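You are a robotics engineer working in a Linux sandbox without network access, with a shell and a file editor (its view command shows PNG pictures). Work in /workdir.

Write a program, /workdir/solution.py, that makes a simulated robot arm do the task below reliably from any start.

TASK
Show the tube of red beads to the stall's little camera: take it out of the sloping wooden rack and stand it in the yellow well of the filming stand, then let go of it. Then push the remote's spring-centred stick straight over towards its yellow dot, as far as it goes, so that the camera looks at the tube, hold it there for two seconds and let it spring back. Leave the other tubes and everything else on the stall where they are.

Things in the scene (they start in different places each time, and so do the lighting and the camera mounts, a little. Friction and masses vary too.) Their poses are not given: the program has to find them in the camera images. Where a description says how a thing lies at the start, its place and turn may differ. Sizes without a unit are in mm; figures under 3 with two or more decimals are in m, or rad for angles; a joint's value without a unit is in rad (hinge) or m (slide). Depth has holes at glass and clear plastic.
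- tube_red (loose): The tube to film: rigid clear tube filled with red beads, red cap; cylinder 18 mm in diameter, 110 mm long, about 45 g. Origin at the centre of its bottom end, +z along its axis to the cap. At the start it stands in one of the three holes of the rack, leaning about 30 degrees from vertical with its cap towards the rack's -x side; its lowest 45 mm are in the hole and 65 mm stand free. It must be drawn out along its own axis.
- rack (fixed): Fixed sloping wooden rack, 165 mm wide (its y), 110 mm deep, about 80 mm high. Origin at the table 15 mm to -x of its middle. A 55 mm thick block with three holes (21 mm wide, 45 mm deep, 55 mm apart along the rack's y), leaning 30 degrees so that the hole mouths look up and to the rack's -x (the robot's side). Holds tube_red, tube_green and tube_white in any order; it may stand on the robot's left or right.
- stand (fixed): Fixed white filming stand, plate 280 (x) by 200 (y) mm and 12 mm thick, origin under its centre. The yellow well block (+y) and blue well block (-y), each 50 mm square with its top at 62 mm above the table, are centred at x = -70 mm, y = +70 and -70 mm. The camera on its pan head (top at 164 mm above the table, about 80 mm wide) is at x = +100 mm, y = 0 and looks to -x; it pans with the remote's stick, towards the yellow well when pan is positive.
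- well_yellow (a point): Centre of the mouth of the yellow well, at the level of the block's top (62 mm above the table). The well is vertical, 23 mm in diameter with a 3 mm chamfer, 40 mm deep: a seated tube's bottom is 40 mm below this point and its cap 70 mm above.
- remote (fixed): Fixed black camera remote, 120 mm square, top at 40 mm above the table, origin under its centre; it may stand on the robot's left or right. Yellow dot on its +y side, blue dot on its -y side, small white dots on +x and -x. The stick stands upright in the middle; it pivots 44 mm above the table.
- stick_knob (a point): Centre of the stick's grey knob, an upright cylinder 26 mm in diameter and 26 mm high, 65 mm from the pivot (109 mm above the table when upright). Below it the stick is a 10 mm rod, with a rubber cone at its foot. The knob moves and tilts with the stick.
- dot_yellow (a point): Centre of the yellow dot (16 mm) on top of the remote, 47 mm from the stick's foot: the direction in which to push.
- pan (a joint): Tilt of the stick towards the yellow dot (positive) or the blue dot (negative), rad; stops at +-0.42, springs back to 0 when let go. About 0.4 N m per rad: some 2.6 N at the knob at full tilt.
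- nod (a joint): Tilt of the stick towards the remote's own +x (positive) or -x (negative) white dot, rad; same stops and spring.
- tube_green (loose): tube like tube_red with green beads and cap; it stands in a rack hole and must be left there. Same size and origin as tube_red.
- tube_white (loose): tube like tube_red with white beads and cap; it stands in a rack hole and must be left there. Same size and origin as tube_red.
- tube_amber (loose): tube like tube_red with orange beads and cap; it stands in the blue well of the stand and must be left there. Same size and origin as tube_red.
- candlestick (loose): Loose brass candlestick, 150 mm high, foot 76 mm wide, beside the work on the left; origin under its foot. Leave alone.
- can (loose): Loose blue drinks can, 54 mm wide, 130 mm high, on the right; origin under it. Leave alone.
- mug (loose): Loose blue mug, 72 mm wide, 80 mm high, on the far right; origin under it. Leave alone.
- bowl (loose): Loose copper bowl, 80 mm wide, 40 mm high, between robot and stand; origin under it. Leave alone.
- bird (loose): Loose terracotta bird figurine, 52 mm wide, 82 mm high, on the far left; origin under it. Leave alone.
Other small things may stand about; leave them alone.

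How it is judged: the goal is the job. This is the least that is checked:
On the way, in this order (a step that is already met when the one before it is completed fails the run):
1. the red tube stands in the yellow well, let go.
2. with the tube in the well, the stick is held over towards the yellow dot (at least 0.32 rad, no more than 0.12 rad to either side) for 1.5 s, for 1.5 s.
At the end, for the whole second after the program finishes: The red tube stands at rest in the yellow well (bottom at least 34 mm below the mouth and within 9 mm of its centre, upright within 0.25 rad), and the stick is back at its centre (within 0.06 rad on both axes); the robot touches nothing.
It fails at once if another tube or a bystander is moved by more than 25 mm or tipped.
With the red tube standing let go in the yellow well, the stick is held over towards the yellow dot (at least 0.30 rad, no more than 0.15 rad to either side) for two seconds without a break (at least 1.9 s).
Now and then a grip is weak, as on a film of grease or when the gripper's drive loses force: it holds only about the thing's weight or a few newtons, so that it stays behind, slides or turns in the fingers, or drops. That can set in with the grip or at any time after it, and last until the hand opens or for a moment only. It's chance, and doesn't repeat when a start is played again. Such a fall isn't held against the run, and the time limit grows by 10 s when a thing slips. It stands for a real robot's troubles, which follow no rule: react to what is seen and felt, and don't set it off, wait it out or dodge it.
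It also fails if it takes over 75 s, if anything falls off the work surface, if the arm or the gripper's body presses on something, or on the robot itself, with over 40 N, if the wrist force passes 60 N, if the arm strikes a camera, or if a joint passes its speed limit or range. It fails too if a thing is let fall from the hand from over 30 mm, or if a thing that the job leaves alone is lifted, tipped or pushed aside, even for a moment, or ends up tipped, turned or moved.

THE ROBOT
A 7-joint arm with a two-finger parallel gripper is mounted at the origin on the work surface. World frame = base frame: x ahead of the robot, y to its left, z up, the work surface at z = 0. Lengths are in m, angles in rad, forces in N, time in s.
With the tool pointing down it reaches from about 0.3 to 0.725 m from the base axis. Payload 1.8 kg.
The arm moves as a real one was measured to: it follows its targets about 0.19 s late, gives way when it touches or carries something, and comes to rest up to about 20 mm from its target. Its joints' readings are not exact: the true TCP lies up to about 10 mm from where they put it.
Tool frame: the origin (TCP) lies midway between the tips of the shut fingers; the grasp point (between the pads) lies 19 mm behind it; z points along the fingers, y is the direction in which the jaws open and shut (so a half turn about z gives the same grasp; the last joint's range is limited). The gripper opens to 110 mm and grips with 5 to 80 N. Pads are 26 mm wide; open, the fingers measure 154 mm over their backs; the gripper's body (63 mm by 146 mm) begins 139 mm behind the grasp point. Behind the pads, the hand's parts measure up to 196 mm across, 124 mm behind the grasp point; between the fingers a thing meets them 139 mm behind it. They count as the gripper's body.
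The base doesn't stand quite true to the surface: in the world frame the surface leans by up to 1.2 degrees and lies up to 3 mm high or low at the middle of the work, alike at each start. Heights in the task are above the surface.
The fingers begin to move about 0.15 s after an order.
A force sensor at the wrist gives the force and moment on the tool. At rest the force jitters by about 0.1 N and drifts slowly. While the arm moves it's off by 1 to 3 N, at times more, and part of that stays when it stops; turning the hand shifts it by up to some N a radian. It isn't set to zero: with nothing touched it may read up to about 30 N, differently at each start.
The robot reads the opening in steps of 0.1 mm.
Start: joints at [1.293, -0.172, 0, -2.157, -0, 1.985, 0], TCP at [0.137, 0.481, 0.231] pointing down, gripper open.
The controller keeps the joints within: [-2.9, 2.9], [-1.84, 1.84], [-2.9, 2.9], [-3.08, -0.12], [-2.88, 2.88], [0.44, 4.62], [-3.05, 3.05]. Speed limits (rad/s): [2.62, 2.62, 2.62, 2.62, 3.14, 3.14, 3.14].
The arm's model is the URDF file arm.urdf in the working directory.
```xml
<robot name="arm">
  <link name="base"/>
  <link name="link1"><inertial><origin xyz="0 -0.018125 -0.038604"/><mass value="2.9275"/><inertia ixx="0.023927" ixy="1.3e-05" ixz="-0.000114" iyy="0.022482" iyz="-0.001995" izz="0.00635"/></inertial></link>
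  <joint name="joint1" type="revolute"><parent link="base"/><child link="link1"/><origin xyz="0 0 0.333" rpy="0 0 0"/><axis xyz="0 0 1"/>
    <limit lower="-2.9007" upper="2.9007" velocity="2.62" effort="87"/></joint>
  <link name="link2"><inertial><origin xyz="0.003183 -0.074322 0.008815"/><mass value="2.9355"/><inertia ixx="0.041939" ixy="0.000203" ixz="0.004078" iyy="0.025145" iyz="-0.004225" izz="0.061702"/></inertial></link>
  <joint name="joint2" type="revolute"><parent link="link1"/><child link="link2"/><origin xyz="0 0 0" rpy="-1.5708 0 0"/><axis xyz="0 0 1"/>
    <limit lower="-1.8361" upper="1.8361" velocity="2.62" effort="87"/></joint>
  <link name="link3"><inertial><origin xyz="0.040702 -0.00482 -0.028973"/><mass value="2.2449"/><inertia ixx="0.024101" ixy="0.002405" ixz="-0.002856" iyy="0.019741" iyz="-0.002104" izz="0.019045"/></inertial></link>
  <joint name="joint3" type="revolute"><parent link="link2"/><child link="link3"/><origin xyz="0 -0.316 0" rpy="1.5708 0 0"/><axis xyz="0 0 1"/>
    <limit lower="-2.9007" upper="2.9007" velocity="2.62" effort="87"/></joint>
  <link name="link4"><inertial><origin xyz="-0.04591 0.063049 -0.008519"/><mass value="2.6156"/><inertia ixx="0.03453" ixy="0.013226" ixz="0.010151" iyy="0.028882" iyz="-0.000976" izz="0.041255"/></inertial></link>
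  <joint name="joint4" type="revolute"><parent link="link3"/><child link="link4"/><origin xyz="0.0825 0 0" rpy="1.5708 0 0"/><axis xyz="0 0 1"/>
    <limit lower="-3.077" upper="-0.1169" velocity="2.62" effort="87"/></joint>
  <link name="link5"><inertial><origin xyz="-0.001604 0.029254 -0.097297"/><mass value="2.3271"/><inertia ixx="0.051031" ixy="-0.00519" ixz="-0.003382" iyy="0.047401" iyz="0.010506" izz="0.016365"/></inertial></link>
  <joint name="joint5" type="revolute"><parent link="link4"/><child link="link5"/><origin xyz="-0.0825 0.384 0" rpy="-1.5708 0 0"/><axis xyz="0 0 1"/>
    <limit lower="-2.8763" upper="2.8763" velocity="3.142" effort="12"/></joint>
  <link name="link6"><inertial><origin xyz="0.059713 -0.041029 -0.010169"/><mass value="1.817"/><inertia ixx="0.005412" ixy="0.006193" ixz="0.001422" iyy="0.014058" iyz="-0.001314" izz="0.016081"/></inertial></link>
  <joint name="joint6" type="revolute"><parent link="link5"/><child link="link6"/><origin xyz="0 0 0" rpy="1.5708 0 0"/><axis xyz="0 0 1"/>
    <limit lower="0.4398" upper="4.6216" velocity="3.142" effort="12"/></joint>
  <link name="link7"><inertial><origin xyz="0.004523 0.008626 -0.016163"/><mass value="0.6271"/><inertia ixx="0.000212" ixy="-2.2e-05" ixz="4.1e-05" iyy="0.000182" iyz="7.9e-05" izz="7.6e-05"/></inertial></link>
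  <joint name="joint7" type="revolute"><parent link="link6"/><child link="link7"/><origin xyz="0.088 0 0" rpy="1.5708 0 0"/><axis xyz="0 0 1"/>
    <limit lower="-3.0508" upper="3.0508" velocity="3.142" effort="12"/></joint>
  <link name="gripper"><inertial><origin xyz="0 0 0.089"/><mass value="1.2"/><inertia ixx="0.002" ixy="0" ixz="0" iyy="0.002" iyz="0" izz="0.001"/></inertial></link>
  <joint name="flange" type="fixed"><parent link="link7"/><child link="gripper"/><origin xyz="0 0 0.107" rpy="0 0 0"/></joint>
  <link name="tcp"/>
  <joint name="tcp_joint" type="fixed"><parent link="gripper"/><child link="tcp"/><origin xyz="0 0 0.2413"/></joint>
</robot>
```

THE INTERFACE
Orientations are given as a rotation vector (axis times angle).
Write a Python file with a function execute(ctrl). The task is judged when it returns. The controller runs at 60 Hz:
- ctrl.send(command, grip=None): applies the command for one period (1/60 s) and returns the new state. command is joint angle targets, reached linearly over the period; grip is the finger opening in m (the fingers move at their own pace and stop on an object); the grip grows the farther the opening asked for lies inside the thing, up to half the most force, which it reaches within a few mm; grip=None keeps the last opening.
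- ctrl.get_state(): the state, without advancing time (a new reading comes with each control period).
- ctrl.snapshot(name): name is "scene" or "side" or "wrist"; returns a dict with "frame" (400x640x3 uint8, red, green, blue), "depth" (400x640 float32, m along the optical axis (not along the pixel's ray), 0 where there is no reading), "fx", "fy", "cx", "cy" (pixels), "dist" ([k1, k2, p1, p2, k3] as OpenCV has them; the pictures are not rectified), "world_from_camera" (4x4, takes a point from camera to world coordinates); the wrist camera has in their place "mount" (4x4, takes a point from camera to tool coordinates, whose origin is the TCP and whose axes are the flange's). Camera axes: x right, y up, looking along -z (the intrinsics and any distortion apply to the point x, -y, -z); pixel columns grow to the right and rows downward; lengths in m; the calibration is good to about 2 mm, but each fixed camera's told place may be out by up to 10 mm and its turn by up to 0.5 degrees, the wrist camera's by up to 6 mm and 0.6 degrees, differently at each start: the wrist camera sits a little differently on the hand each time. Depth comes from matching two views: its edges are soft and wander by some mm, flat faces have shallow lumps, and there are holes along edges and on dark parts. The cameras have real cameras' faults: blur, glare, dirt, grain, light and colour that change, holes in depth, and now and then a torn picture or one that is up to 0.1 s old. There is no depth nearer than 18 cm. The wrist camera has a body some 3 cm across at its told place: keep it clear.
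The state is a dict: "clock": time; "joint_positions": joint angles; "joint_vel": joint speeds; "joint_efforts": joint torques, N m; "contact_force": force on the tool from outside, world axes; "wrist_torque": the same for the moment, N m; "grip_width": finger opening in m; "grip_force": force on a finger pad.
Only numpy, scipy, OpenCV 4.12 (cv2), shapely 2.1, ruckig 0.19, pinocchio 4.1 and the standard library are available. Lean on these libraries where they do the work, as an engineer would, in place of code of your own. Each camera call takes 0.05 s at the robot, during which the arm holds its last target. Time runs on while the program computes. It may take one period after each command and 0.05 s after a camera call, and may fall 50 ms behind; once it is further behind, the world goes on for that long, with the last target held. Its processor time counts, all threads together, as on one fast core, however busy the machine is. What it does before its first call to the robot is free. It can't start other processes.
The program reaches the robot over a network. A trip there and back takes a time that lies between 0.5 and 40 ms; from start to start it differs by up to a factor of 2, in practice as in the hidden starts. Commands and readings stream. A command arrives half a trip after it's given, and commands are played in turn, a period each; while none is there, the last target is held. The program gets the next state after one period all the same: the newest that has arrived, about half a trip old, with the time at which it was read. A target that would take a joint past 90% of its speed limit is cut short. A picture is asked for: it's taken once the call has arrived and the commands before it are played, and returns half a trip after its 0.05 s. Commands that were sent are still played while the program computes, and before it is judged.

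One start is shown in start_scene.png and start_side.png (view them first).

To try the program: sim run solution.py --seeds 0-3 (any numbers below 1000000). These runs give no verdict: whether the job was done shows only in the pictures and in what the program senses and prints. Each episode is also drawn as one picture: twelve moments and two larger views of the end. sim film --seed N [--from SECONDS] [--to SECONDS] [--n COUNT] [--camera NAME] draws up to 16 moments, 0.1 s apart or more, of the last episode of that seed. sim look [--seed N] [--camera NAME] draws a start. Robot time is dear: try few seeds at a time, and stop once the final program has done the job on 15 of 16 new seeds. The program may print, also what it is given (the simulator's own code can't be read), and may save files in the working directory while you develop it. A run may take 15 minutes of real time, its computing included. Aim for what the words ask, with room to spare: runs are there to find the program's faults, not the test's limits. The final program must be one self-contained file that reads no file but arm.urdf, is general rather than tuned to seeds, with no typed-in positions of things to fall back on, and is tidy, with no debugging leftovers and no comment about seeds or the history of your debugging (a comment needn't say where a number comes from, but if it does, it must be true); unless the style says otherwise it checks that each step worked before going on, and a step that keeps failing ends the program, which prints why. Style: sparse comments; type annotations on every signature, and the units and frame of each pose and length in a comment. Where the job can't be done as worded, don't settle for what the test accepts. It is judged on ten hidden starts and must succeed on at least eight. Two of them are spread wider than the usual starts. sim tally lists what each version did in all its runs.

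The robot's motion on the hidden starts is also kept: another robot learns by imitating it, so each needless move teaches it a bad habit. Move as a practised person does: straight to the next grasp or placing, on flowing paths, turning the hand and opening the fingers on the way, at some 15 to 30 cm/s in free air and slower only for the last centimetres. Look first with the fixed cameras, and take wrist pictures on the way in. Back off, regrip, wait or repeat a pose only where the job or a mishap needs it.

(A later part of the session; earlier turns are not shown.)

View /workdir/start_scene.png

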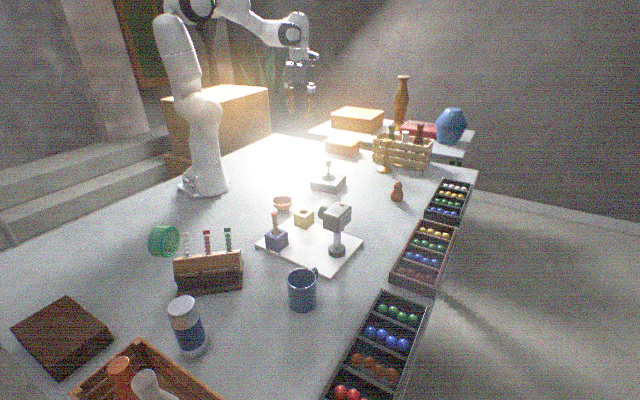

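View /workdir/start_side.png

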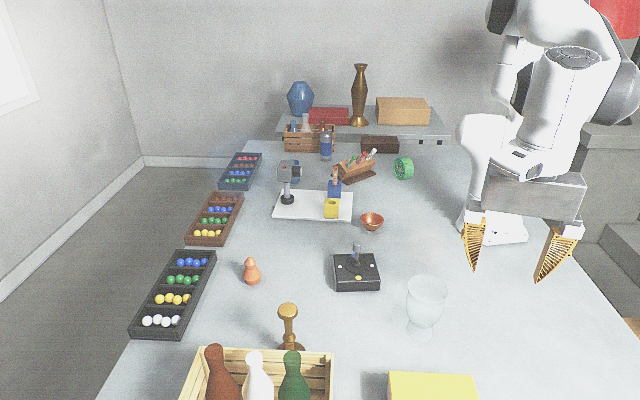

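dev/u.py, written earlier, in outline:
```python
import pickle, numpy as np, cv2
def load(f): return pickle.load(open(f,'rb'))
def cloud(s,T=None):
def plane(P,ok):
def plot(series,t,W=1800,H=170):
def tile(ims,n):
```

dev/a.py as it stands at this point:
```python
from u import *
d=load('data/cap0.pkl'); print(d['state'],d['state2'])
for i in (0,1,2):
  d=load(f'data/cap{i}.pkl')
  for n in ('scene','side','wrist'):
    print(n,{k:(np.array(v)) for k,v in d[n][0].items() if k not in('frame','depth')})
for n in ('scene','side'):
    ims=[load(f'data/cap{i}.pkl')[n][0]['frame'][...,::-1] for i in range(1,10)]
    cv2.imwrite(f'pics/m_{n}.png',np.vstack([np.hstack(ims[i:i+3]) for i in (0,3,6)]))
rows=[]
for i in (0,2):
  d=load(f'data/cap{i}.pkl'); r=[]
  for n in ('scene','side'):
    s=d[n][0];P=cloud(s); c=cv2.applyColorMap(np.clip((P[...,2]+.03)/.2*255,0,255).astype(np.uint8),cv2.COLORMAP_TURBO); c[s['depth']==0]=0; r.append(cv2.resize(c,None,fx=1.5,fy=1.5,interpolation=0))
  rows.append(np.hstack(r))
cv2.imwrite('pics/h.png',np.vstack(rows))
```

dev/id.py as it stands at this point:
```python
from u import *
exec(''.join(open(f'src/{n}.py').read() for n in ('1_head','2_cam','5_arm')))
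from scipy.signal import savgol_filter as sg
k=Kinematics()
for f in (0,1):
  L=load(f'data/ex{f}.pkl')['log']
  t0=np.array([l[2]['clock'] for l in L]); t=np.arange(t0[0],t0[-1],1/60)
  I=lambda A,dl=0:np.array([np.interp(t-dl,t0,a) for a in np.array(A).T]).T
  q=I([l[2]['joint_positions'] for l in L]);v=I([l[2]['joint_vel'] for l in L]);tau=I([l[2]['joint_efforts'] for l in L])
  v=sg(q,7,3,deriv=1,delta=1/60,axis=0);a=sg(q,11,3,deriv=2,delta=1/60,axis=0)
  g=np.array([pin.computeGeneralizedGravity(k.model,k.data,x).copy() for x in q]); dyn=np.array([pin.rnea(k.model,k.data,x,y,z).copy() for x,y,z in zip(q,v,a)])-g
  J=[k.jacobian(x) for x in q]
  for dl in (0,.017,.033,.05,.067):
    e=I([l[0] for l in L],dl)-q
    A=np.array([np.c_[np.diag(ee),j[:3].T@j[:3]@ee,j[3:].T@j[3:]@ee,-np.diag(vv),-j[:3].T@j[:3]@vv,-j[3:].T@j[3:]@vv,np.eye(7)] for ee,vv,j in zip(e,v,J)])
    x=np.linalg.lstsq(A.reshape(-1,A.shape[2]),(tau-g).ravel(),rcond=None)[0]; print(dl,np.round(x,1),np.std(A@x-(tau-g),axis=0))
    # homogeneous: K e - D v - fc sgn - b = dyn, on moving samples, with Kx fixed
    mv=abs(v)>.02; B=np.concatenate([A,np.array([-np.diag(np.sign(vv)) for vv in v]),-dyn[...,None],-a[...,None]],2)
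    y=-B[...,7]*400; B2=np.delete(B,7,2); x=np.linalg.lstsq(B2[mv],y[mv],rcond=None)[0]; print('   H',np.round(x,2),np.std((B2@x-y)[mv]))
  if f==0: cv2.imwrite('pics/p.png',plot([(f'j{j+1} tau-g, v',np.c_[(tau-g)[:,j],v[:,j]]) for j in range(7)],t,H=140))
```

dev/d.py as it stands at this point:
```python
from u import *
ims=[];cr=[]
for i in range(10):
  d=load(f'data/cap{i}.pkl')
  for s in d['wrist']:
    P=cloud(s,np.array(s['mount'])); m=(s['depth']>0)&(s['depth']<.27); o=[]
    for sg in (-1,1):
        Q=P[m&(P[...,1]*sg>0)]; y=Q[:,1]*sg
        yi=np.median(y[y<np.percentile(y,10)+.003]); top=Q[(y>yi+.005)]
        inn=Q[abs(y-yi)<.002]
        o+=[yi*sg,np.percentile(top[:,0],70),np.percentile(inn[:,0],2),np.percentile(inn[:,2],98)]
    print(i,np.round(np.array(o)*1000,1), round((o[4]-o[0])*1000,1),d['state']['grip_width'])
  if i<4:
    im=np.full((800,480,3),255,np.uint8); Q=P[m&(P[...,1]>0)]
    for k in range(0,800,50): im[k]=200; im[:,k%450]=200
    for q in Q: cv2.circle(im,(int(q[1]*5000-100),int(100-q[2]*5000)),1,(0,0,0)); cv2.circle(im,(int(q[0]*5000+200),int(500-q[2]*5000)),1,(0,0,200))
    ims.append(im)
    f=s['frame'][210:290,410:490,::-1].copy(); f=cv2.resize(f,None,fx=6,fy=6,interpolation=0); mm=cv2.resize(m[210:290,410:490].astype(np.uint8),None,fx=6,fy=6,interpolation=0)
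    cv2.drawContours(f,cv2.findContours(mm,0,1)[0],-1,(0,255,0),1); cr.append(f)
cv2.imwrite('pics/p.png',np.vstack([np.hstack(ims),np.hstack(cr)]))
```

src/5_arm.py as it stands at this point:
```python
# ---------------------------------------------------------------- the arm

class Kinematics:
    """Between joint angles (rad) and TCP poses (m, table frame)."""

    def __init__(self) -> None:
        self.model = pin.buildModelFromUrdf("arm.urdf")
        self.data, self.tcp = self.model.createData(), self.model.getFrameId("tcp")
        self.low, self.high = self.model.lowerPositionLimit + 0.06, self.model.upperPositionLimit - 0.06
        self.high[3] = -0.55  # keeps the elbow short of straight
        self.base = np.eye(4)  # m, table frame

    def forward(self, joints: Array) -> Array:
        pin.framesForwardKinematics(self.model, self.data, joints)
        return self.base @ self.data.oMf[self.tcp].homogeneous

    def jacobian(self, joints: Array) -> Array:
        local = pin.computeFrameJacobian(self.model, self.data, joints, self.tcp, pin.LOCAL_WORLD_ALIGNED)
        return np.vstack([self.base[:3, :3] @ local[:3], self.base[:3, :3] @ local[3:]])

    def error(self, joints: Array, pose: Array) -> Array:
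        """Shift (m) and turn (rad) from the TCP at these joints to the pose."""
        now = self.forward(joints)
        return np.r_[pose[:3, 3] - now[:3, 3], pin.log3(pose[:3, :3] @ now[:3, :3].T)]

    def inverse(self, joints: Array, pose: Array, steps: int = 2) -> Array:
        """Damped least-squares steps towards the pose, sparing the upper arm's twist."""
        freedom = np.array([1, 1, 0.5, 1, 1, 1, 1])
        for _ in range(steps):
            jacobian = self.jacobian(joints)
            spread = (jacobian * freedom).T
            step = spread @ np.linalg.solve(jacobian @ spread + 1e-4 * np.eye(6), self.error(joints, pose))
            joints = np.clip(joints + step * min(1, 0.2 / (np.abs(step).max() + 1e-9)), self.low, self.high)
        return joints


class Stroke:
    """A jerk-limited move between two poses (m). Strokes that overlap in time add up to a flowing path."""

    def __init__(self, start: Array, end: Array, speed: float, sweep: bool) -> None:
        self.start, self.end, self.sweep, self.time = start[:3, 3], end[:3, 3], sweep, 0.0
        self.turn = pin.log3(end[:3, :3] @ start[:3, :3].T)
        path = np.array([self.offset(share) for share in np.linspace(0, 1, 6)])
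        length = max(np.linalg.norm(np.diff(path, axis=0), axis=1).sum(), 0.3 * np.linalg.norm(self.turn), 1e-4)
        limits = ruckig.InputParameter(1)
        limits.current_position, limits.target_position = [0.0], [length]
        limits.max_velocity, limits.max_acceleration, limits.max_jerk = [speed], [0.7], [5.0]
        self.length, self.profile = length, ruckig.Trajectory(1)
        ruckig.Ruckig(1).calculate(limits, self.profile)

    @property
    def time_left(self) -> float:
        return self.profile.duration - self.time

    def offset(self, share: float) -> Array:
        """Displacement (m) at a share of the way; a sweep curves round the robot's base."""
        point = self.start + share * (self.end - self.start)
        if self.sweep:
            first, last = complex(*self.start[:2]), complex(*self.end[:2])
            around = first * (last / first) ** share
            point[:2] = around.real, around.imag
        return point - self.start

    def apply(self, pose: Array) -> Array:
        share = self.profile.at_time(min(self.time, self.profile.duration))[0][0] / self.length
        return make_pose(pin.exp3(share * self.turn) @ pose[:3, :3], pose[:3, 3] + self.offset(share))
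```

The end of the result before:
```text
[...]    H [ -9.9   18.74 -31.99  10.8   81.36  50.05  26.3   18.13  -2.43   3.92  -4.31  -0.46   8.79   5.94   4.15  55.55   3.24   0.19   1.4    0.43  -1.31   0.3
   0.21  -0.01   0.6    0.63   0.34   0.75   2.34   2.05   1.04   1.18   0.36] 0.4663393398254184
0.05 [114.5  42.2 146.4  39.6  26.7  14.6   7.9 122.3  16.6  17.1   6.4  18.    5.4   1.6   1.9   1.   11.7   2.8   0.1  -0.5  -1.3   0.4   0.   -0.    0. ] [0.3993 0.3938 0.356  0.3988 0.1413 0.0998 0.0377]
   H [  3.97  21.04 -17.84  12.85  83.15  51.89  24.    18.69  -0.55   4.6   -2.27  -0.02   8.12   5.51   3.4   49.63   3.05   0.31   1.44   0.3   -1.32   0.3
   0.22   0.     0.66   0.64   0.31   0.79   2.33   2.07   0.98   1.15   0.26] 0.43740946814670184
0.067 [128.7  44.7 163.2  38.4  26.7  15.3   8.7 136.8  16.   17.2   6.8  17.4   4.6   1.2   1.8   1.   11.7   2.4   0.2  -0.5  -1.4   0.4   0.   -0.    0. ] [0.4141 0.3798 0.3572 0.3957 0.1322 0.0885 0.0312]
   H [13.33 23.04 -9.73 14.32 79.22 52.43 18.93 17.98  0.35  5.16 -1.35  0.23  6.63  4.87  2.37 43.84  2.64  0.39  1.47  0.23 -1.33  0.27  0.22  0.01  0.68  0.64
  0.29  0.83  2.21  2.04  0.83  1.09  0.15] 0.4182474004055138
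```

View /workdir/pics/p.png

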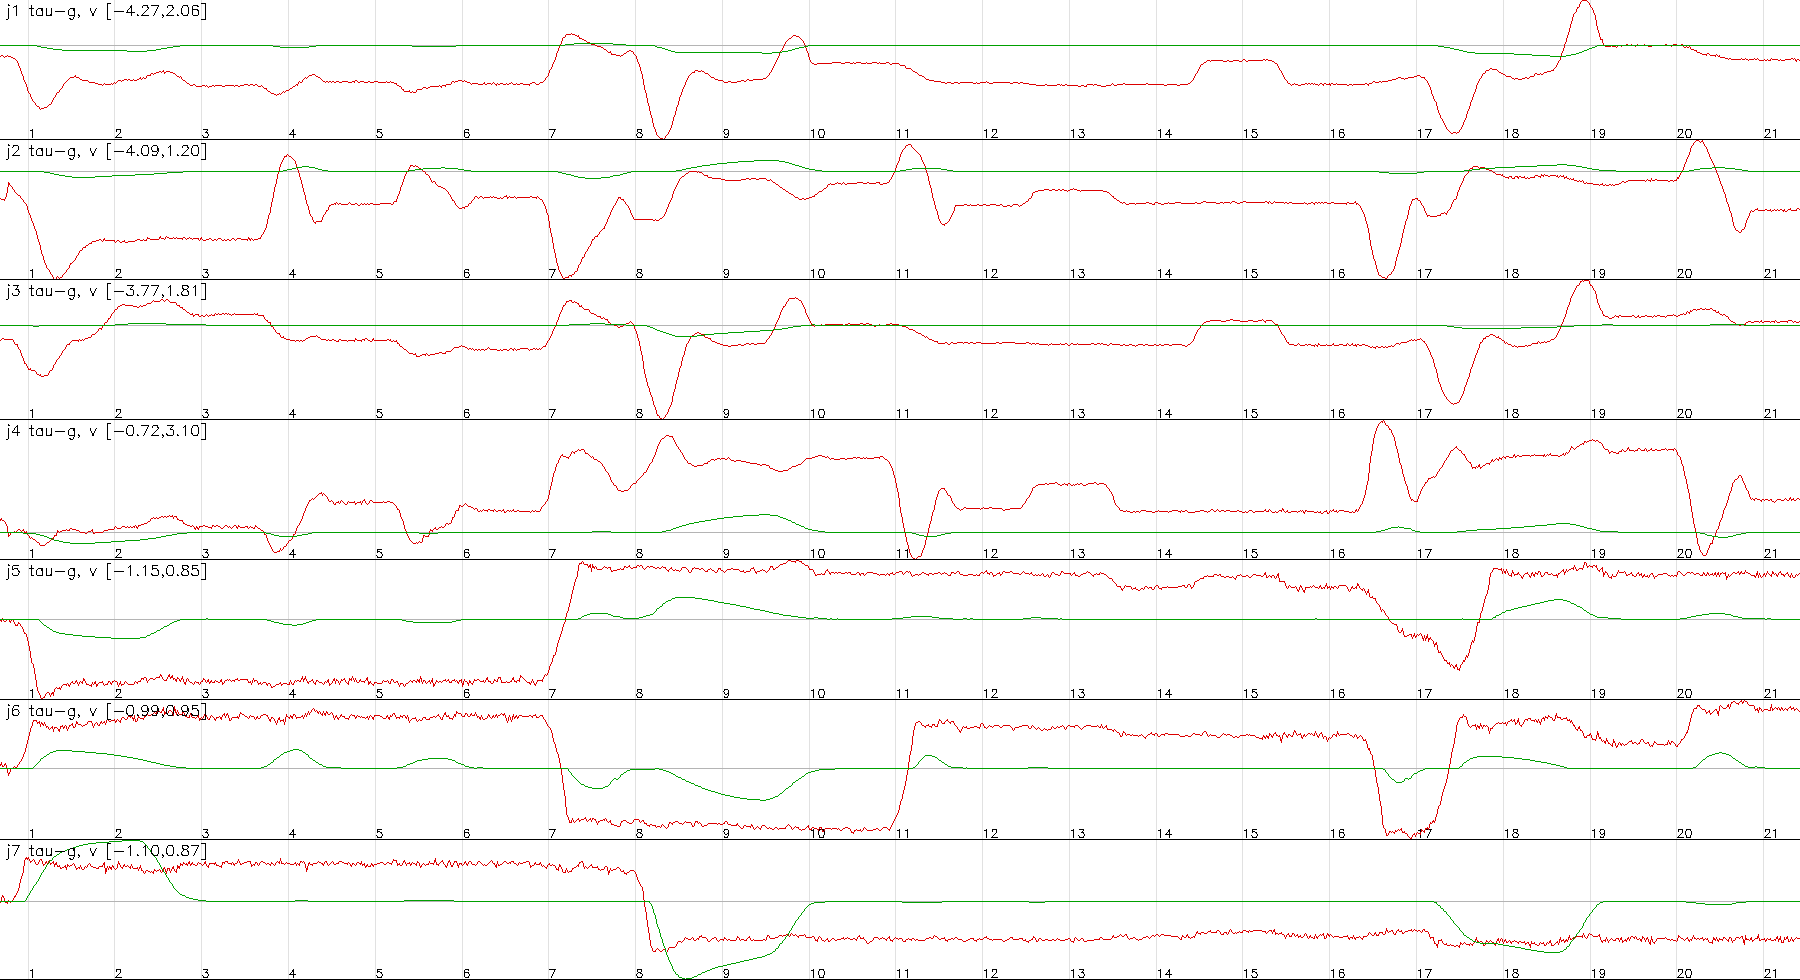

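```bash
cd /workdir; cat > dev/id.py <<'E'
from u import *
exec(''.join(open(f'src/{n}.py').read() for n in ('1_head','2_cam','5_arm')))
from scipy.signal import savgol_filter as sg
k=Kinematics(); k.tcp=k.model.getFrameId('gripper')
for f in (0,1):
  L=load(f'data/ex{f}.pkl')['log']
  t0=np.array([l[2]['clock'] for l in L]); t=np.arange(t0[0],t0[-1],1/60)
  I=lambda A,dl=0:np.array([np.interp(t-dl,t0,a) for a in np.array(A).T]).T
  q=I([l[2]['joint_positions'] for l in L]);v0=I([l[2]['joint_vel'] for l in L]);tau=I([l[2]['joint_efforts'] for l in L])
  v=sg(q,7,3,deriv=1,delta=1/60,axis=0);a=sg(q,11,3,deriv=2,delta=1/60,axis=0)
  print('vel noise',np.std(v-v0,axis=0))
  g=np.array([pin.computeGeneralizedGravity(k.model,k.data,x).copy() for x in q]); dyn=np.array([pin.rnea(k.model,k.data,x,y,z).copy() for x,y,z in zip(q,v,a)])-g
  J=[k.jacobian(x) for x in q]
  for dl in (.017,.033,.05,.067,.083):
    e=I([l[0] for l in L],dl)-q
    A=np.array([np.c_[np.diag(ee),j[:3].T@j[:3]@ee,j[3:].T@j[3:]@ee,-np.diag(vv),-j[:3].T@j[:3]@vv,-j[3:].T@j[3:]@vv,np.eye(7)] for ee,vv,j in zip(e,v,J)])
    x=np.linalg.lstsq(A.reshape(-1,A.shape[2]),(tau-g).ravel(),rcond=None)[0]; print(dl,np.round(x,1),np.round(np.std(A@x-(tau-g),axis=0),2))
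    u=A[...,:18]@x[:18]
    if dl==.05:
      for j in range(7):
        m=abs(v[:,j])>.01; B=np.c_[np.sign(v[m,j]),v[m,j],a[m,j],np.ones(m.sum())]
        for y in ((tau-g-dyn)[m,j],(u-dyn)[m,j]):
          c=np.linalg.lstsq(B,y,rcond=None)[0]; print('    ',j+1,np.round(c,2),round(np.std(B@c-y),2),end='')
        print()
E
python3 dev/id.py
```

```text
vel noise [0.0017 0.0014 0.0017 0.0013 0.0011 0.0021 0.0013]
0.017 [ 37.3  25.5  35.9  28.7  35.5  20.9  10.7 223.4   9.8   8.1   4.8   6.8   7.1   5.5   3.1   1.9  33.2   1.9  -0.5  -0.5  -0.4   0.4  -0.    0.1  -0. ] [0.36 0.34 0.31 0.25 0.12 0.16 0.15]
0.033 [ 40.2  27.   36.9  29.1  35.9  22.   10.9 258.9  11.2   7.9   5.2   6.4   7.    5.1   3.1   1.8  35.9   2.   -0.5  -0.4  -0.4   0.3  -0.    0.1  -0. ] [0.31 0.3  0.28 0.21 0.09 0.13 0.12]
0.05 [ 42.6  28.7  37.7  28.9  36.   22.9  10.8 302.4  12.8   7.5   5.7   5.8   6.7   4.6   2.9   1.6  38.5   2.2  -0.4  -0.3  -0.4   0.2  -0.    0.    0. ] [0.26 0.25 0.24 0.16 0.07 0.09 0.09]
     1 [ 1.03 -1.56  0.15 -0.92] 0.16     1 [ 0.88 -1.19  0.4  -0.57] 0.15
     2 [ 1.13  0.37  0.14 -1.56] 0.17     2 [ 0.87  1.45  0.36 -1.19] 0.22
     3 [ 0.67 -0.24  0.24 -0.18] 0.17     3 [ 0.64 -0.54  0.32  0.08] 0.15
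     4 [0.96 0.14 0.09 1.14] 0.1     4 [0.83 0.61 0.34 0.98] 0.17
     5 [ 0.79  0.08  0.04 -0.12] 0.04     5 [ 0.77  0.16  0.22 -0.08] 0.06
     6 [ 0.74 -0.1   0.01 -0.03] 0.08     6 [ 0.69  0.14  0.13 -0.05] 0.07
     7 [ 0.54 -0.01  0.04 -0.02] 0.03     7 [ 0.52  0.02  0.13 -0.01] 0.04
0.067 [ 43.9  30.4  38.4  28.3  35.8  23.5  10.3 350.5  14.7   6.8   6.2   5.    6.3   3.9   2.7   1.4  40.4   2.2  -0.3  -0.1  -0.4   0.1  -0.    0.    0. ] [0.2  0.21 0.19 0.11 0.05 0.06 0.05]
0.083 [ 43.7  32.   39.1  27.2  35.5  23.8   9.5 397.9  16.6   5.8   6.7   4.2   5.8   3.3   2.4   1.1  41.    2.3  -0.3   0.   -0.3  -0.   -0.   -0.    0. ] [0.16 0.19 0.16 0.08 0.04 0.04 0.03]
vel noise [0.002  0.0012 0.0021 0.0013 0.0013 0.0017 0.0013]
0.017 [ 19.   25.3  35.5  34.   29.9  17.    4.8 254.5  20.2   6.    4.5   9.6   7.4   3.4   2.2   0.7  31.4   4.1  -0.6  -0.4  -0.4   0.3   0.   -0.    0. ] [0.31 0.3  0.27 0.26 0.15 0.13 0.06]
0.033 [ 20.9  26.4  37.8  32.8  31.4  18.5   5.3 292.8  20.1   5.5   5.1   8.8   7.    3.4   2.3   0.8  34.8   3.7  -0.6  -0.3  -0.4   0.2   0.   -0.    0. ] [0.28 0.26 0.24 0.22 0.13 0.1  0.05]
0.05 [ 23.9  27.5  41.2  31.   32.5  20.    5.8 338.3  20.    5.    5.7   7.7   6.5   3.2   2.3   0.8  37.9   3.3  -0.5  -0.1  -0.4   0.1   0.   -0.    0. ] [0.24 0.21 0.2  0.17 0.1  0.07 0.05]
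     1 [ 0.91 -0.94  0.26 -0.81] 0.22     1 [ 0.81 -0.63  0.28 -0.33] 0.12
     2 [ 1.14 -0.78  0.14 -1.43] 0.29     2 [ 1.1  -0.63  0.42 -1.25] 0.2
     3 [ 0.69 -0.88  0.36 -0.17] 0.21     3 [ 0.7  -0.95  0.49  0.24] 0.15
     4 [ 1.03 -0.36  0.15  1.22] 0.15     4 [0.99 0.13 0.43 1.08] 0.14
     5 [ 0.83 -0.13  0.02 -0.1 ] 0.04     5 [ 0.84 -0.19  0.13 -0.13] 0.08
     6 [ 0.73 -0.25 -0.01  0.01] 0.12     6 [ 0.72 -0.22  0.06  0.05] 0.1
     7 [ 0.55  0.02  0.04 -0.01] 0.03     7 [ 0.55  0.03  0.03 -0.05] 0.04
0.067 [ 27.7  28.6  45.8  28.7  33.3  21.2   6.2 387.4  20.    4.4   6.2   6.5   6.    3.    2.2   0.7  40.2   2.9  -0.4  -0.   -0.4   0.    0.   -0.1  -0. ] [0.21 0.17 0.17 0.13 0.08 0.05 0.05]
0.083 [ 31.8  29.6  51.1  26.2  33.6  22.1   6.4 434.6  20.    3.7   6.7   5.2   5.4   2.6   2.    0.7  41.1   2.5  -0.4   0.1  -0.4  -0.1   0.   -0.1  -0. ] [0.2  0.15 0.15 0.1  0.07 0.04 0.05]
```

```bash
cd /workdir; cat > dev/id.py <<'E'
from u import *
exec(''.join(open(f'src/{n}.py').read() for n in ('1_head','2_cam','5_arm')))
from scipy.signal import savgol_filter as sg, lfilter
k=Kinematics(); k.tcp=k.model.getFrameId('gripper')
D=[]
for f in (0,1):
  L=load(f'data/ex{f}.pkl')['log']
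  t0=np.array([l[2]['clock'] for l in L]); t=np.arange(t0[0],t0[-1],1/60); print(np.round(np.diff(t0[:8])*60,2),np.unique(np.round(np.diff(t0)*60),return_counts=True))
  I=lambda A,dl=0,t=t,t0=t0:np.array([np.interp(t-dl,t0,a) for a in np.array(A).T]).T
  q=I([l[2]['joint_positions'] for l in L]);v=I([l[2]['joint_vel'] for l in L]);tau=I([l[2]['joint_efforts'] for l in L])
  a=sg(q,11,3,deriv=2,delta=1/60,axis=0)
  g=np.array([pin.computeGeneralizedGravity(k.model,k.data,x).copy() for x in q]); dyn=np.array([pin.rnea(k.model,k.data,x,y,z).copy() for x,y,z in zip(q,v,a)])-g
  D.append((I,[l[0] for l in L],q,v,a,tau-g,dyn,[k.jacobian(x) for x in q],g))
for dl,tf in ((.08,0),(.09,0),(.1,0),(.11,0),(.12,0),(.07,.03),(.05,.05),(.03,.07),(.06,.05)):
    A=[];Y=[]
    for I,c,q,v,a,y,dyn,J,g in D:
        c=I(c,dl); al=1/(1+tf*60); c=lfilter([al],[1,al-1],c-c[0],axis=0)+c[0]
        A+=[np.c_[np.diag(ee),j[:3].T@j[:3]@ee,j[3:].T@j[3:]@ee,-np.diag(vv),-j[:3].T@j[:3]@vv,-j[3:].T@j[3:]@vv,np.eye(7)] for ee,vv,j in zip(c-q,v,J)];Y+=list(y)
    A=np.array(A);Y=np.array(Y)
    x=np.linalg.lstsq(A.reshape(-1,A.shape[2]),Y.ravel(),rcond=None)[0]; print(dl,tf,np.round(x,1),np.round(np.std(A@x-Y,axis=0),3))
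    if (dl,tf)==(.1,0):
      u=A[...,:18]@x[:18]; v,a,dyn,g=[np.vstack([d[i] for d in D]) for i in (3,4,6,8)]
      for j in range(7):
        m=abs(v[:,j])>.01; B=np.c_[np.sign(v[m,j]),v[m,j],a[m,j],np.ones(m.sum())];y=(u-dyn)[m,j]
        c=np.linalg.lstsq(B,y,rcond=None)[0]; print('    ',j+1,np.round(c,2),round(np.std(B@c-y),2))
      ims=[]
      for j in range(7):
        im=np.full((400,450,3),255,np.uint8); im[200]=150; im[:,225]=150; im[::50]=np.minimum(im[::50],220)
        for i,(vv,y) in enumerate(zip(v[:,j],(u-dyn-.1*a)[:,j])): cv2.circle(im,(int(225+np.sign(vv)*abs(vv)**.5*220),int(200-y*(50 if j<4 else 100))),1,(0,0,200) if i<len(D[0][2]) else (200,0,0))
        ims.append(im)
      cv2.imwrite('pics/p.png',tile(ims,4))
E
python3 dev/id.py
```

View /workdir/pics/p.png

```text
[1. 1. 1. 1. 1. 1. 1.] (array([1., 5., 6.]), array([1184,   10,    2]))
[1. 1. 1. 1. 1. 1. 1.] (array([1., 4., 5.]), array([1270,    2,   10]))
0.08 0 [ 38.2  30.9  44.   27.9  34.8  22.9   8.  401.8  18.2   5.3   6.7   5.1   6.2   3.1   2.3   0.9  39.4   2.4  -0.3   0.   -0.4  -0.   -0.   -0.    0. ] [0.251 0.173 0.221 0.101 0.055 0.042 0.046]
0.09 0 [ 38.1  31.8  44.2  26.5  34.7  23.2   7.8 429.5  18.7   4.7   6.9   4.3   5.7   2.7   2.1   0.8  39.    2.3  -0.3   0.1  -0.4  -0.1  -0.   -0.1   0. ] [0.253 0.168 0.219 0.093 0.057 0.043 0.049]
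0.1 0 [ 37.5  32.7  44.5  25.2  34.6  23.4   7.5 455.5  19.2   4.    7.1   3.5   5.3   2.4   1.9   0.7  37.9   2.2  -0.3   0.2  -0.3  -0.2  -0.   -0.1   0. ] [0.267 0.176 0.229 0.1   0.062 0.051 0.055]
     1 [ 1.   -1.42  0.   -0.65] 0.3
     2 [ 1.17 -0.12  0.16 -1.69] 0.19
     3 [ 0.74 -0.99  0.05  0.1 ] 0.34
     4 [ 1.03 -0.17  0.06  1.34] 0.11
     5 [ 0.81 -0.02 -0.02 -0.11] 0.07
     6 [ 0.73 -0.14 -0.06  0.06] 0.1
     7 [ 0.55 -0.   -0.   -0.02] 0.04
0.11 0 [ 36.6  33.5  44.6  23.9  34.4  23.4   7.1 477.5  19.6   3.2   7.3   2.7   4.8   2.    1.6   0.6  36.    2.   -0.3   0.2  -0.3  -0.2  -0.   -0.1  -0. ] [0.292 0.194 0.247 0.12  0.07  0.064 0.063]
0.12 0 [ 35.3  34.3  44.9  22.7  34.2  23.4   6.8 495.5  20.1   2.5   7.4   1.9   4.4   1.6   1.4   0.5  33.3   1.8  -0.3   0.3  -0.3  -0.2  -0.   -0.1  -0. ] [0.325 0.222 0.274 0.149 0.079 0.077 0.071]
0.07 0.03 [ 37.7  32.6  43.7  25.8  34.7  23.3   7.6 444.7  18.9   4.1   7.    3.6   5.3   2.4   1.8   0.7  36.5   2.1  -0.3   0.1  -0.3  -0.1  -0.   -0.1   0. ] [0.255 0.17  0.22  0.093 0.059 0.048 0.052]
0.05 0.05 [ 37.9  32.7  42.8  26.6  34.8  23.3   7.8 428.5  18.5   4.3   6.7   3.8   5.4   2.4   1.8   0.7  34.5   2.1  -0.3   0.1  -0.3  -0.1  -0.   -0.1   0. ] [0.247 0.167 0.215 0.09  0.057 0.046 0.048]
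0.03 0.07 [ 37.8  32.8  41.6  27.9  34.9  23.2   8.1 404.5  18.    4.4   6.5   4.    5.6   2.4   1.8   0.8  31.7   2.1  -0.3   0.   -0.4  -0.   -0.   -0.    0. ] [0.247 0.168 0.217 0.096 0.056 0.047 0.046]
0.06 0.05 [ 37.5  33.5  43.   25.4  34.7  23.5   7.6 451.6  19.    3.6   6.9   3.1   5.    2.    1.6   0.6  32.9   2.   -0.3   0.2  -0.3  -0.1  -0.   -0.1   0. ] [0.256 0.175 0.221 0.097 0.062 0.055 0.053]
```

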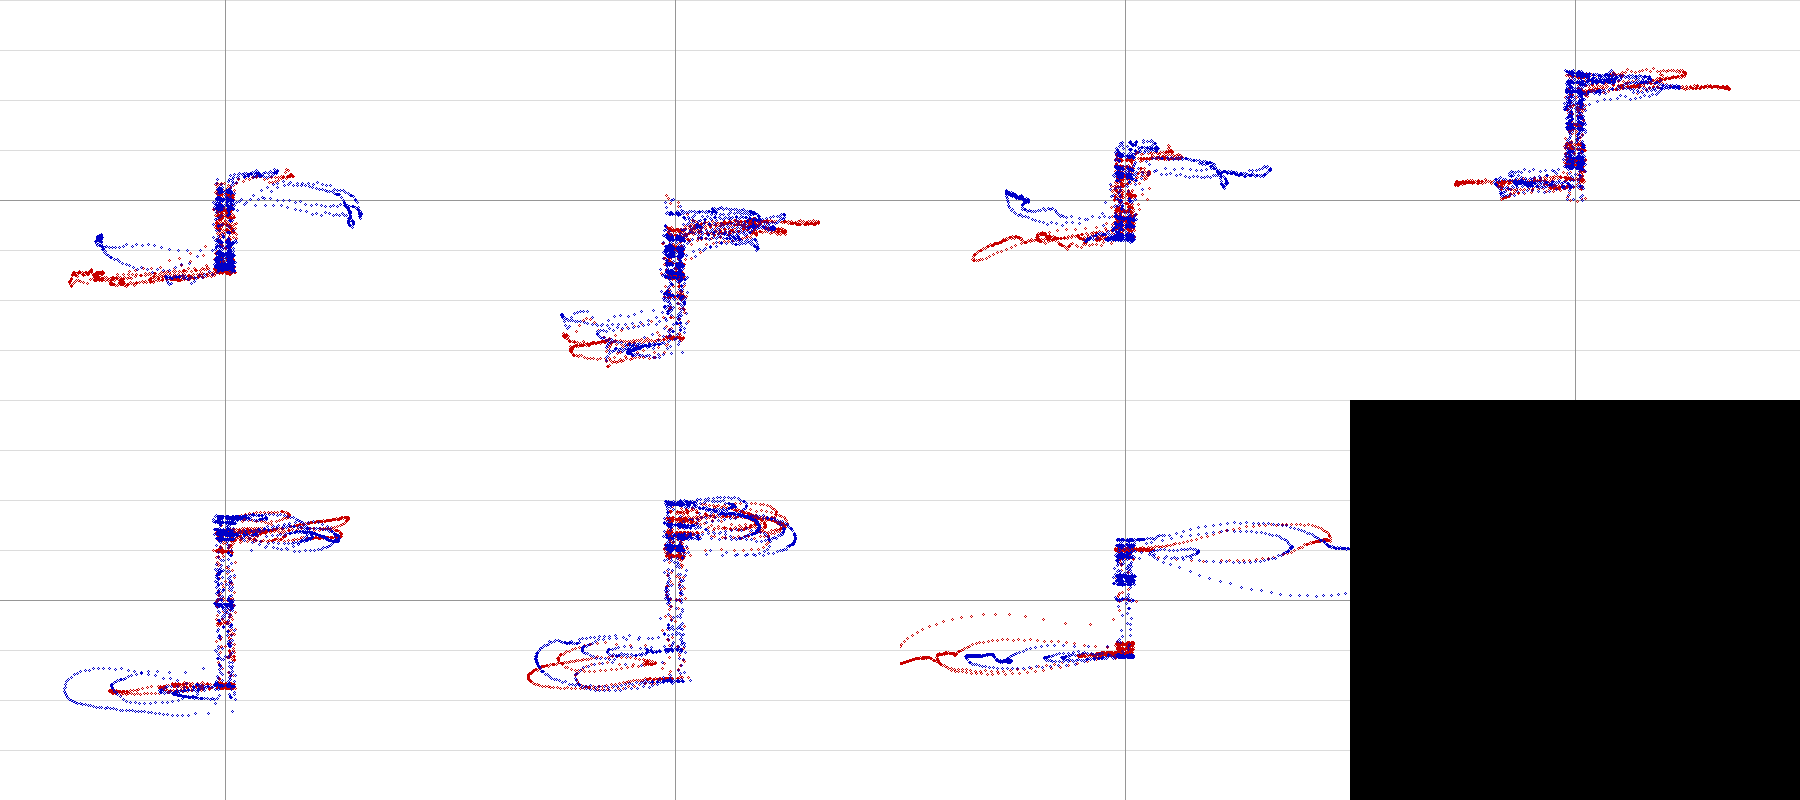

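```bash
cd /workdir; python3 - <<'E'
s=open('src/5_arm.py').read()
s=s.replace('''        self.data, self.tcp = self.model.createData(), self.model.getFrameId("tcp")
''','''        self.data = self.model.createData()
        self.tcp, self.flange = self.model.getFrameId("tcp"), self.model.getFrameId("gripper")
''').replace('''def jacobian(self, joints: Array) -> Array:
        local = pin.computeFrameJacobian(self.model, self.data, joints, self.tcp,''','''def jacobian(self, joints: Array, frame: int) -> Array:
        local = pin.computeFrameJacobian(self.model, self.data, joints, frame,''').replace("self.jacobian(joints)","self.jacobian(joints, self.tcp)")
s+='''class Servo:
    """Offsets the joint targets so that the soft, sticky arm keeps to the wanted joint path (rad)."""

    # The arm's springs, dampers and joint torques (SI units), rounded from a fit to its logged motion.
    JOINT_SPRING, FLANGE_SPRING = np.diag([40, 30, 50, 25, 35, 25, 10]), np.diag([400] * 3 + [16] * 3)
    JOINT_DAMPER, FLANGE_DAMPER = np.diag([4, 6, 5, 5, 3, 2, 1]), np.diag([37] * 3 + [2] * 3)
    FRICTION = np.array([0.9, 1.15, 0.8, 1.0, 0.8, 0.72, 0.55])
    LOAD = np.array([-0.5, -1.6, 0.1, 1.3, -0.1, 0.05, 0.0])
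    DELAY = 5  # periods
    G=[.9,.01,.003,3.,.7]

    def __init__(self, kinematics: Kinematics, joints: Array) -> None:
        self.kinematics = kinematics
        self.path = deque([joints] * (self.DELAY + 2), maxlen=self.DELAY + 2)
        self.torque, self.trim = np.zeros(7), np.zeros(7)  # N m, rad

    def target(self, wanted: Array, measured: Array, learn: bool) -> Array:
        kinematics, path = self.kinematics, self.path
        path.append(wanted)
        speed = (path[-1] - path[-2]) / PERIOD
        acceleration = (path[-1] - 2 * path[-2] + path[-3]) / PERIOD ** 2
        error = path[0] - measured
        if learn:
            self.trim = np.clip(self.trim + self.G[3] * PERIOD * np.clip(error, -0.006, 0.006), -0.04, 0.04)
        sliding = np.clip(speed / self.G[1] + error / self.G[2], -1, 1)
        self.torque += self.G[4] * (self.LOAD + self.G[0] * self.FRICTION * sliding - self.torque)
        jacobian = kinematics.jacobian(wanted, kinematics.flange)
        spring = self.JOINT_SPRING + jacobian.T @ self.FLANGE_SPRING @ jacobian
        damper = self.JOINT_DAMPER + jacobian.T @ self.FLANGE_DAMPER @ jacobian
        inertia = pin.crba(kinematics.model, kinematics.data, wanted)
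        return wanted + self.trim + np.linalg.solve(spring, self.torque + damper @ speed + inertia @ acceleration)


'''
open('src/5_arm.py','w').write(s)
E
cat > dev/plant.py <<'E'
from u import *
exec(''.join(open(f'src/{n}.py').read() for n in ('1_head','2_cam','5_arm')))
class Plant:
    def __init__(s,q,rng=None,dl=4):
        s.k=Kinematics(); s.q=q.copy(); s.v=q*0; s.buf=deque([q.copy()]*(dl+1)); s.f=Servo.FRICTION.copy(); s.b=Servo.LOAD.copy()
        if rng: s.f*=rng.uniform(.85,1.2,7); s.b+=rng.uniform(-1,1,7)*[.15,.3,.15,.2,.05,.08,.02]
    def send(s,c):
        s.buf.append(c); a=s.buf.popleft(); b=s.buf[0]; k=s.k
        J=k.jacobian(s.q,k.flange);K=Servo.JOINT_SPRING+J.T@Servo.FLANGE_SPRING@J;D=Servo.JOINT_DAMPER+J.T@Servo.FLANGE_DAMPER@J
        M=pin.crba(k.model,k.data,s.q)+.08*np.eye(7); h=PERIOD/2; A=M+h*D
        for i in (.5,1):
            r=M@s.v+h*(K@(a+(b-a)*i-s.q)-s.b); v=s.v.copy()
            for it in range(14):
                for j in range(7):
                    x=r[j]-A[j]@v+A[j,j]*v[j]; v[j]=(x-min(max(x,-h*s.f[j]),h*s.f[j]))/A[j,j]
            s.v=v; s.q=s.q+h*v
        return s.q
def trial(G):
  Servo.G=G; out=[];ch=[]
  L=load('data/ex1.pkl')
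  for seed,si in ((0,4),(1,7),(2,13)):
    q=L['shots'][si][2]['joint_positions'];p=Plant(q,np.random.default_rng(seed),4+seed%2);k=Kinematics();sv=Servo(k,q);pose=k.forward(q);m=q;E=[];C=[]
    for d,v in (([0,.15,-.03],.25),([.004,-.003,-.03],.08),([0,0,-.05],.05),([.002,.002,0],.03),([-.03,0,.05],.08)):
        T=shifted(pose,np.array(d));s=Stroke(pose,T,v,False);e=[]
        while s.time_left>-.4:
            s.time+=PERIOD;q=k.inverse(q,s.apply(pose));c=sv.target(q,m,True);m=p.send(c);C.append(c-q)
            e.append(np.linalg.norm(k.error(m,k.forward(sv.path[1]))[:3])*1e3)
        pose=T;E+=[max(e),e[-1]]
    out.append(E);ch.append(np.abs(np.diff(C,axis=0)).sum())
  return f'{G} {np.round(np.mean(out,0),1)} {np.mean(ch):.2f}'
if __name__=='__main__':
  L=load('data/ex0.pkl')['log'];p=Plant(L[0][2]['joint_positions']);k=Kinematics();e=[]
  for l in L[:800]: e.append(np.linalg.norm(k.error(p.send(l[0]),k.forward(l[2]['joint_positions']))[:3]))
  print('replay err',np.percentile(e,[50,90,100]))
  from multiprocessing import Pool
  Gs=[[0,.01,.003,0,.7],[0,.01,.003,3,.7],[.9,.01,.003,3,.7],[.9,.01,.003,1.5,.7],[.9,.01,.003,5,.7],[.75,.01,.003,3,.7],[1,.01,.003,3,.7],[.9,.005,.003,3,.7],[.9,.02,.003,3,.7],[.9,.01,.001,3,.7],[.9,.01,.008,3,.7],[.9,.01,.003,3,.35],[.9,.005,.0015,2,.35],[.9,.003,.0015,2,.25],[.85,.005,.002,3,.35]]
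  for r in Pool(4).map(trial,Gs): print(r)
E
OMP_NUM_THREADS=1 python3 dev/plant.py
```

```text
replay err [0.002  0.0074 0.011 ]
[0, 0.01, 0.003, 0, 0.7] [ 8.9  8.2  9.5  6.4  7.2  6.8  7.8  7.8 10.   9.3] 1.37
[0, 0.01, 0.003, 3, 0.7] [ 8.1  2.1  8.4  7.8  8.5  1.7  3.   2.1 14.7  8.8] 1.57
[0.9, 0.01, 0.003, 3, 0.7] [4.6 1.8 2.2 0.7 1.3 0.5 1.  0.9 1.8 0.5] 2.67
[0.9, 0.01, 0.003, 1.5, 0.7] [4.7 1.7 2.2 1.3 1.4 0.5 1.  1.  1.8 0.5] 2.59
[0.9, 0.01, 0.003, 5, 0.7] [5.9 2.2 3.  1.8 3.1 1.5 2.  1.3 3.3 1. ] 2.80
[0.75, 0.01, 0.003, 3, 0.7] [4.6 1.8 2.6 0.8 1.5 0.6 1.4 1.4 3.9 1.1] 2.27
[1, 0.01, 0.003, 3, 0.7] [4.8 1.8 2.6 1.5 1.9 0.8 1.  0.8 2.4 1. ] 2.94
[0.9, 0.005, 0.003, 3, 0.7] [4.5 1.8 2.2 0.7 1.3 0.5 0.9 0.7 2.  0.5] 2.70
[0.9, 0.02, 0.003, 3, 0.7] [4.7 1.7 2.2 0.7 1.4 0.7 1.2 0.8 2.1 0.5] 2.72
[0.9, 0.01, 0.001, 3, 0.7] [4.6 1.5 2.2 0.8 1.3 0.5 0.9 0.7 2.  0.6] 2.99
[0.9, 0.01, 0.008, 3, 0.7] [4.6 2.4 2.8 1.1 2.  0.4 1.2 1.1 2.2 1.1] 2.52
[0.9, 0.01, 0.003, 3, 0.35] [4.8 1.8 2.4 1.  1.7 0.6 1.3 1.  2.2 0.4] 2.58
[0.9, 0.005, 0.0015, 2, 0.35] [4.6 1.8 2.3 1.2 1.5 0.5 1.1 1.  2.1 0.4] 2.59
[0.9, 0.003, 0.0015, 2, 0.25] [4.7 1.8 2.5 1.2 1.8 0.5 1.3 1.1 2.5 0.5] 2.57
[0.85, 0.005, 0.002, 3, 0.35] [4.6 1.6 2.3 1.1 1.7 0.6 1.1 0.9 2.5 0.6] 2.52
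```

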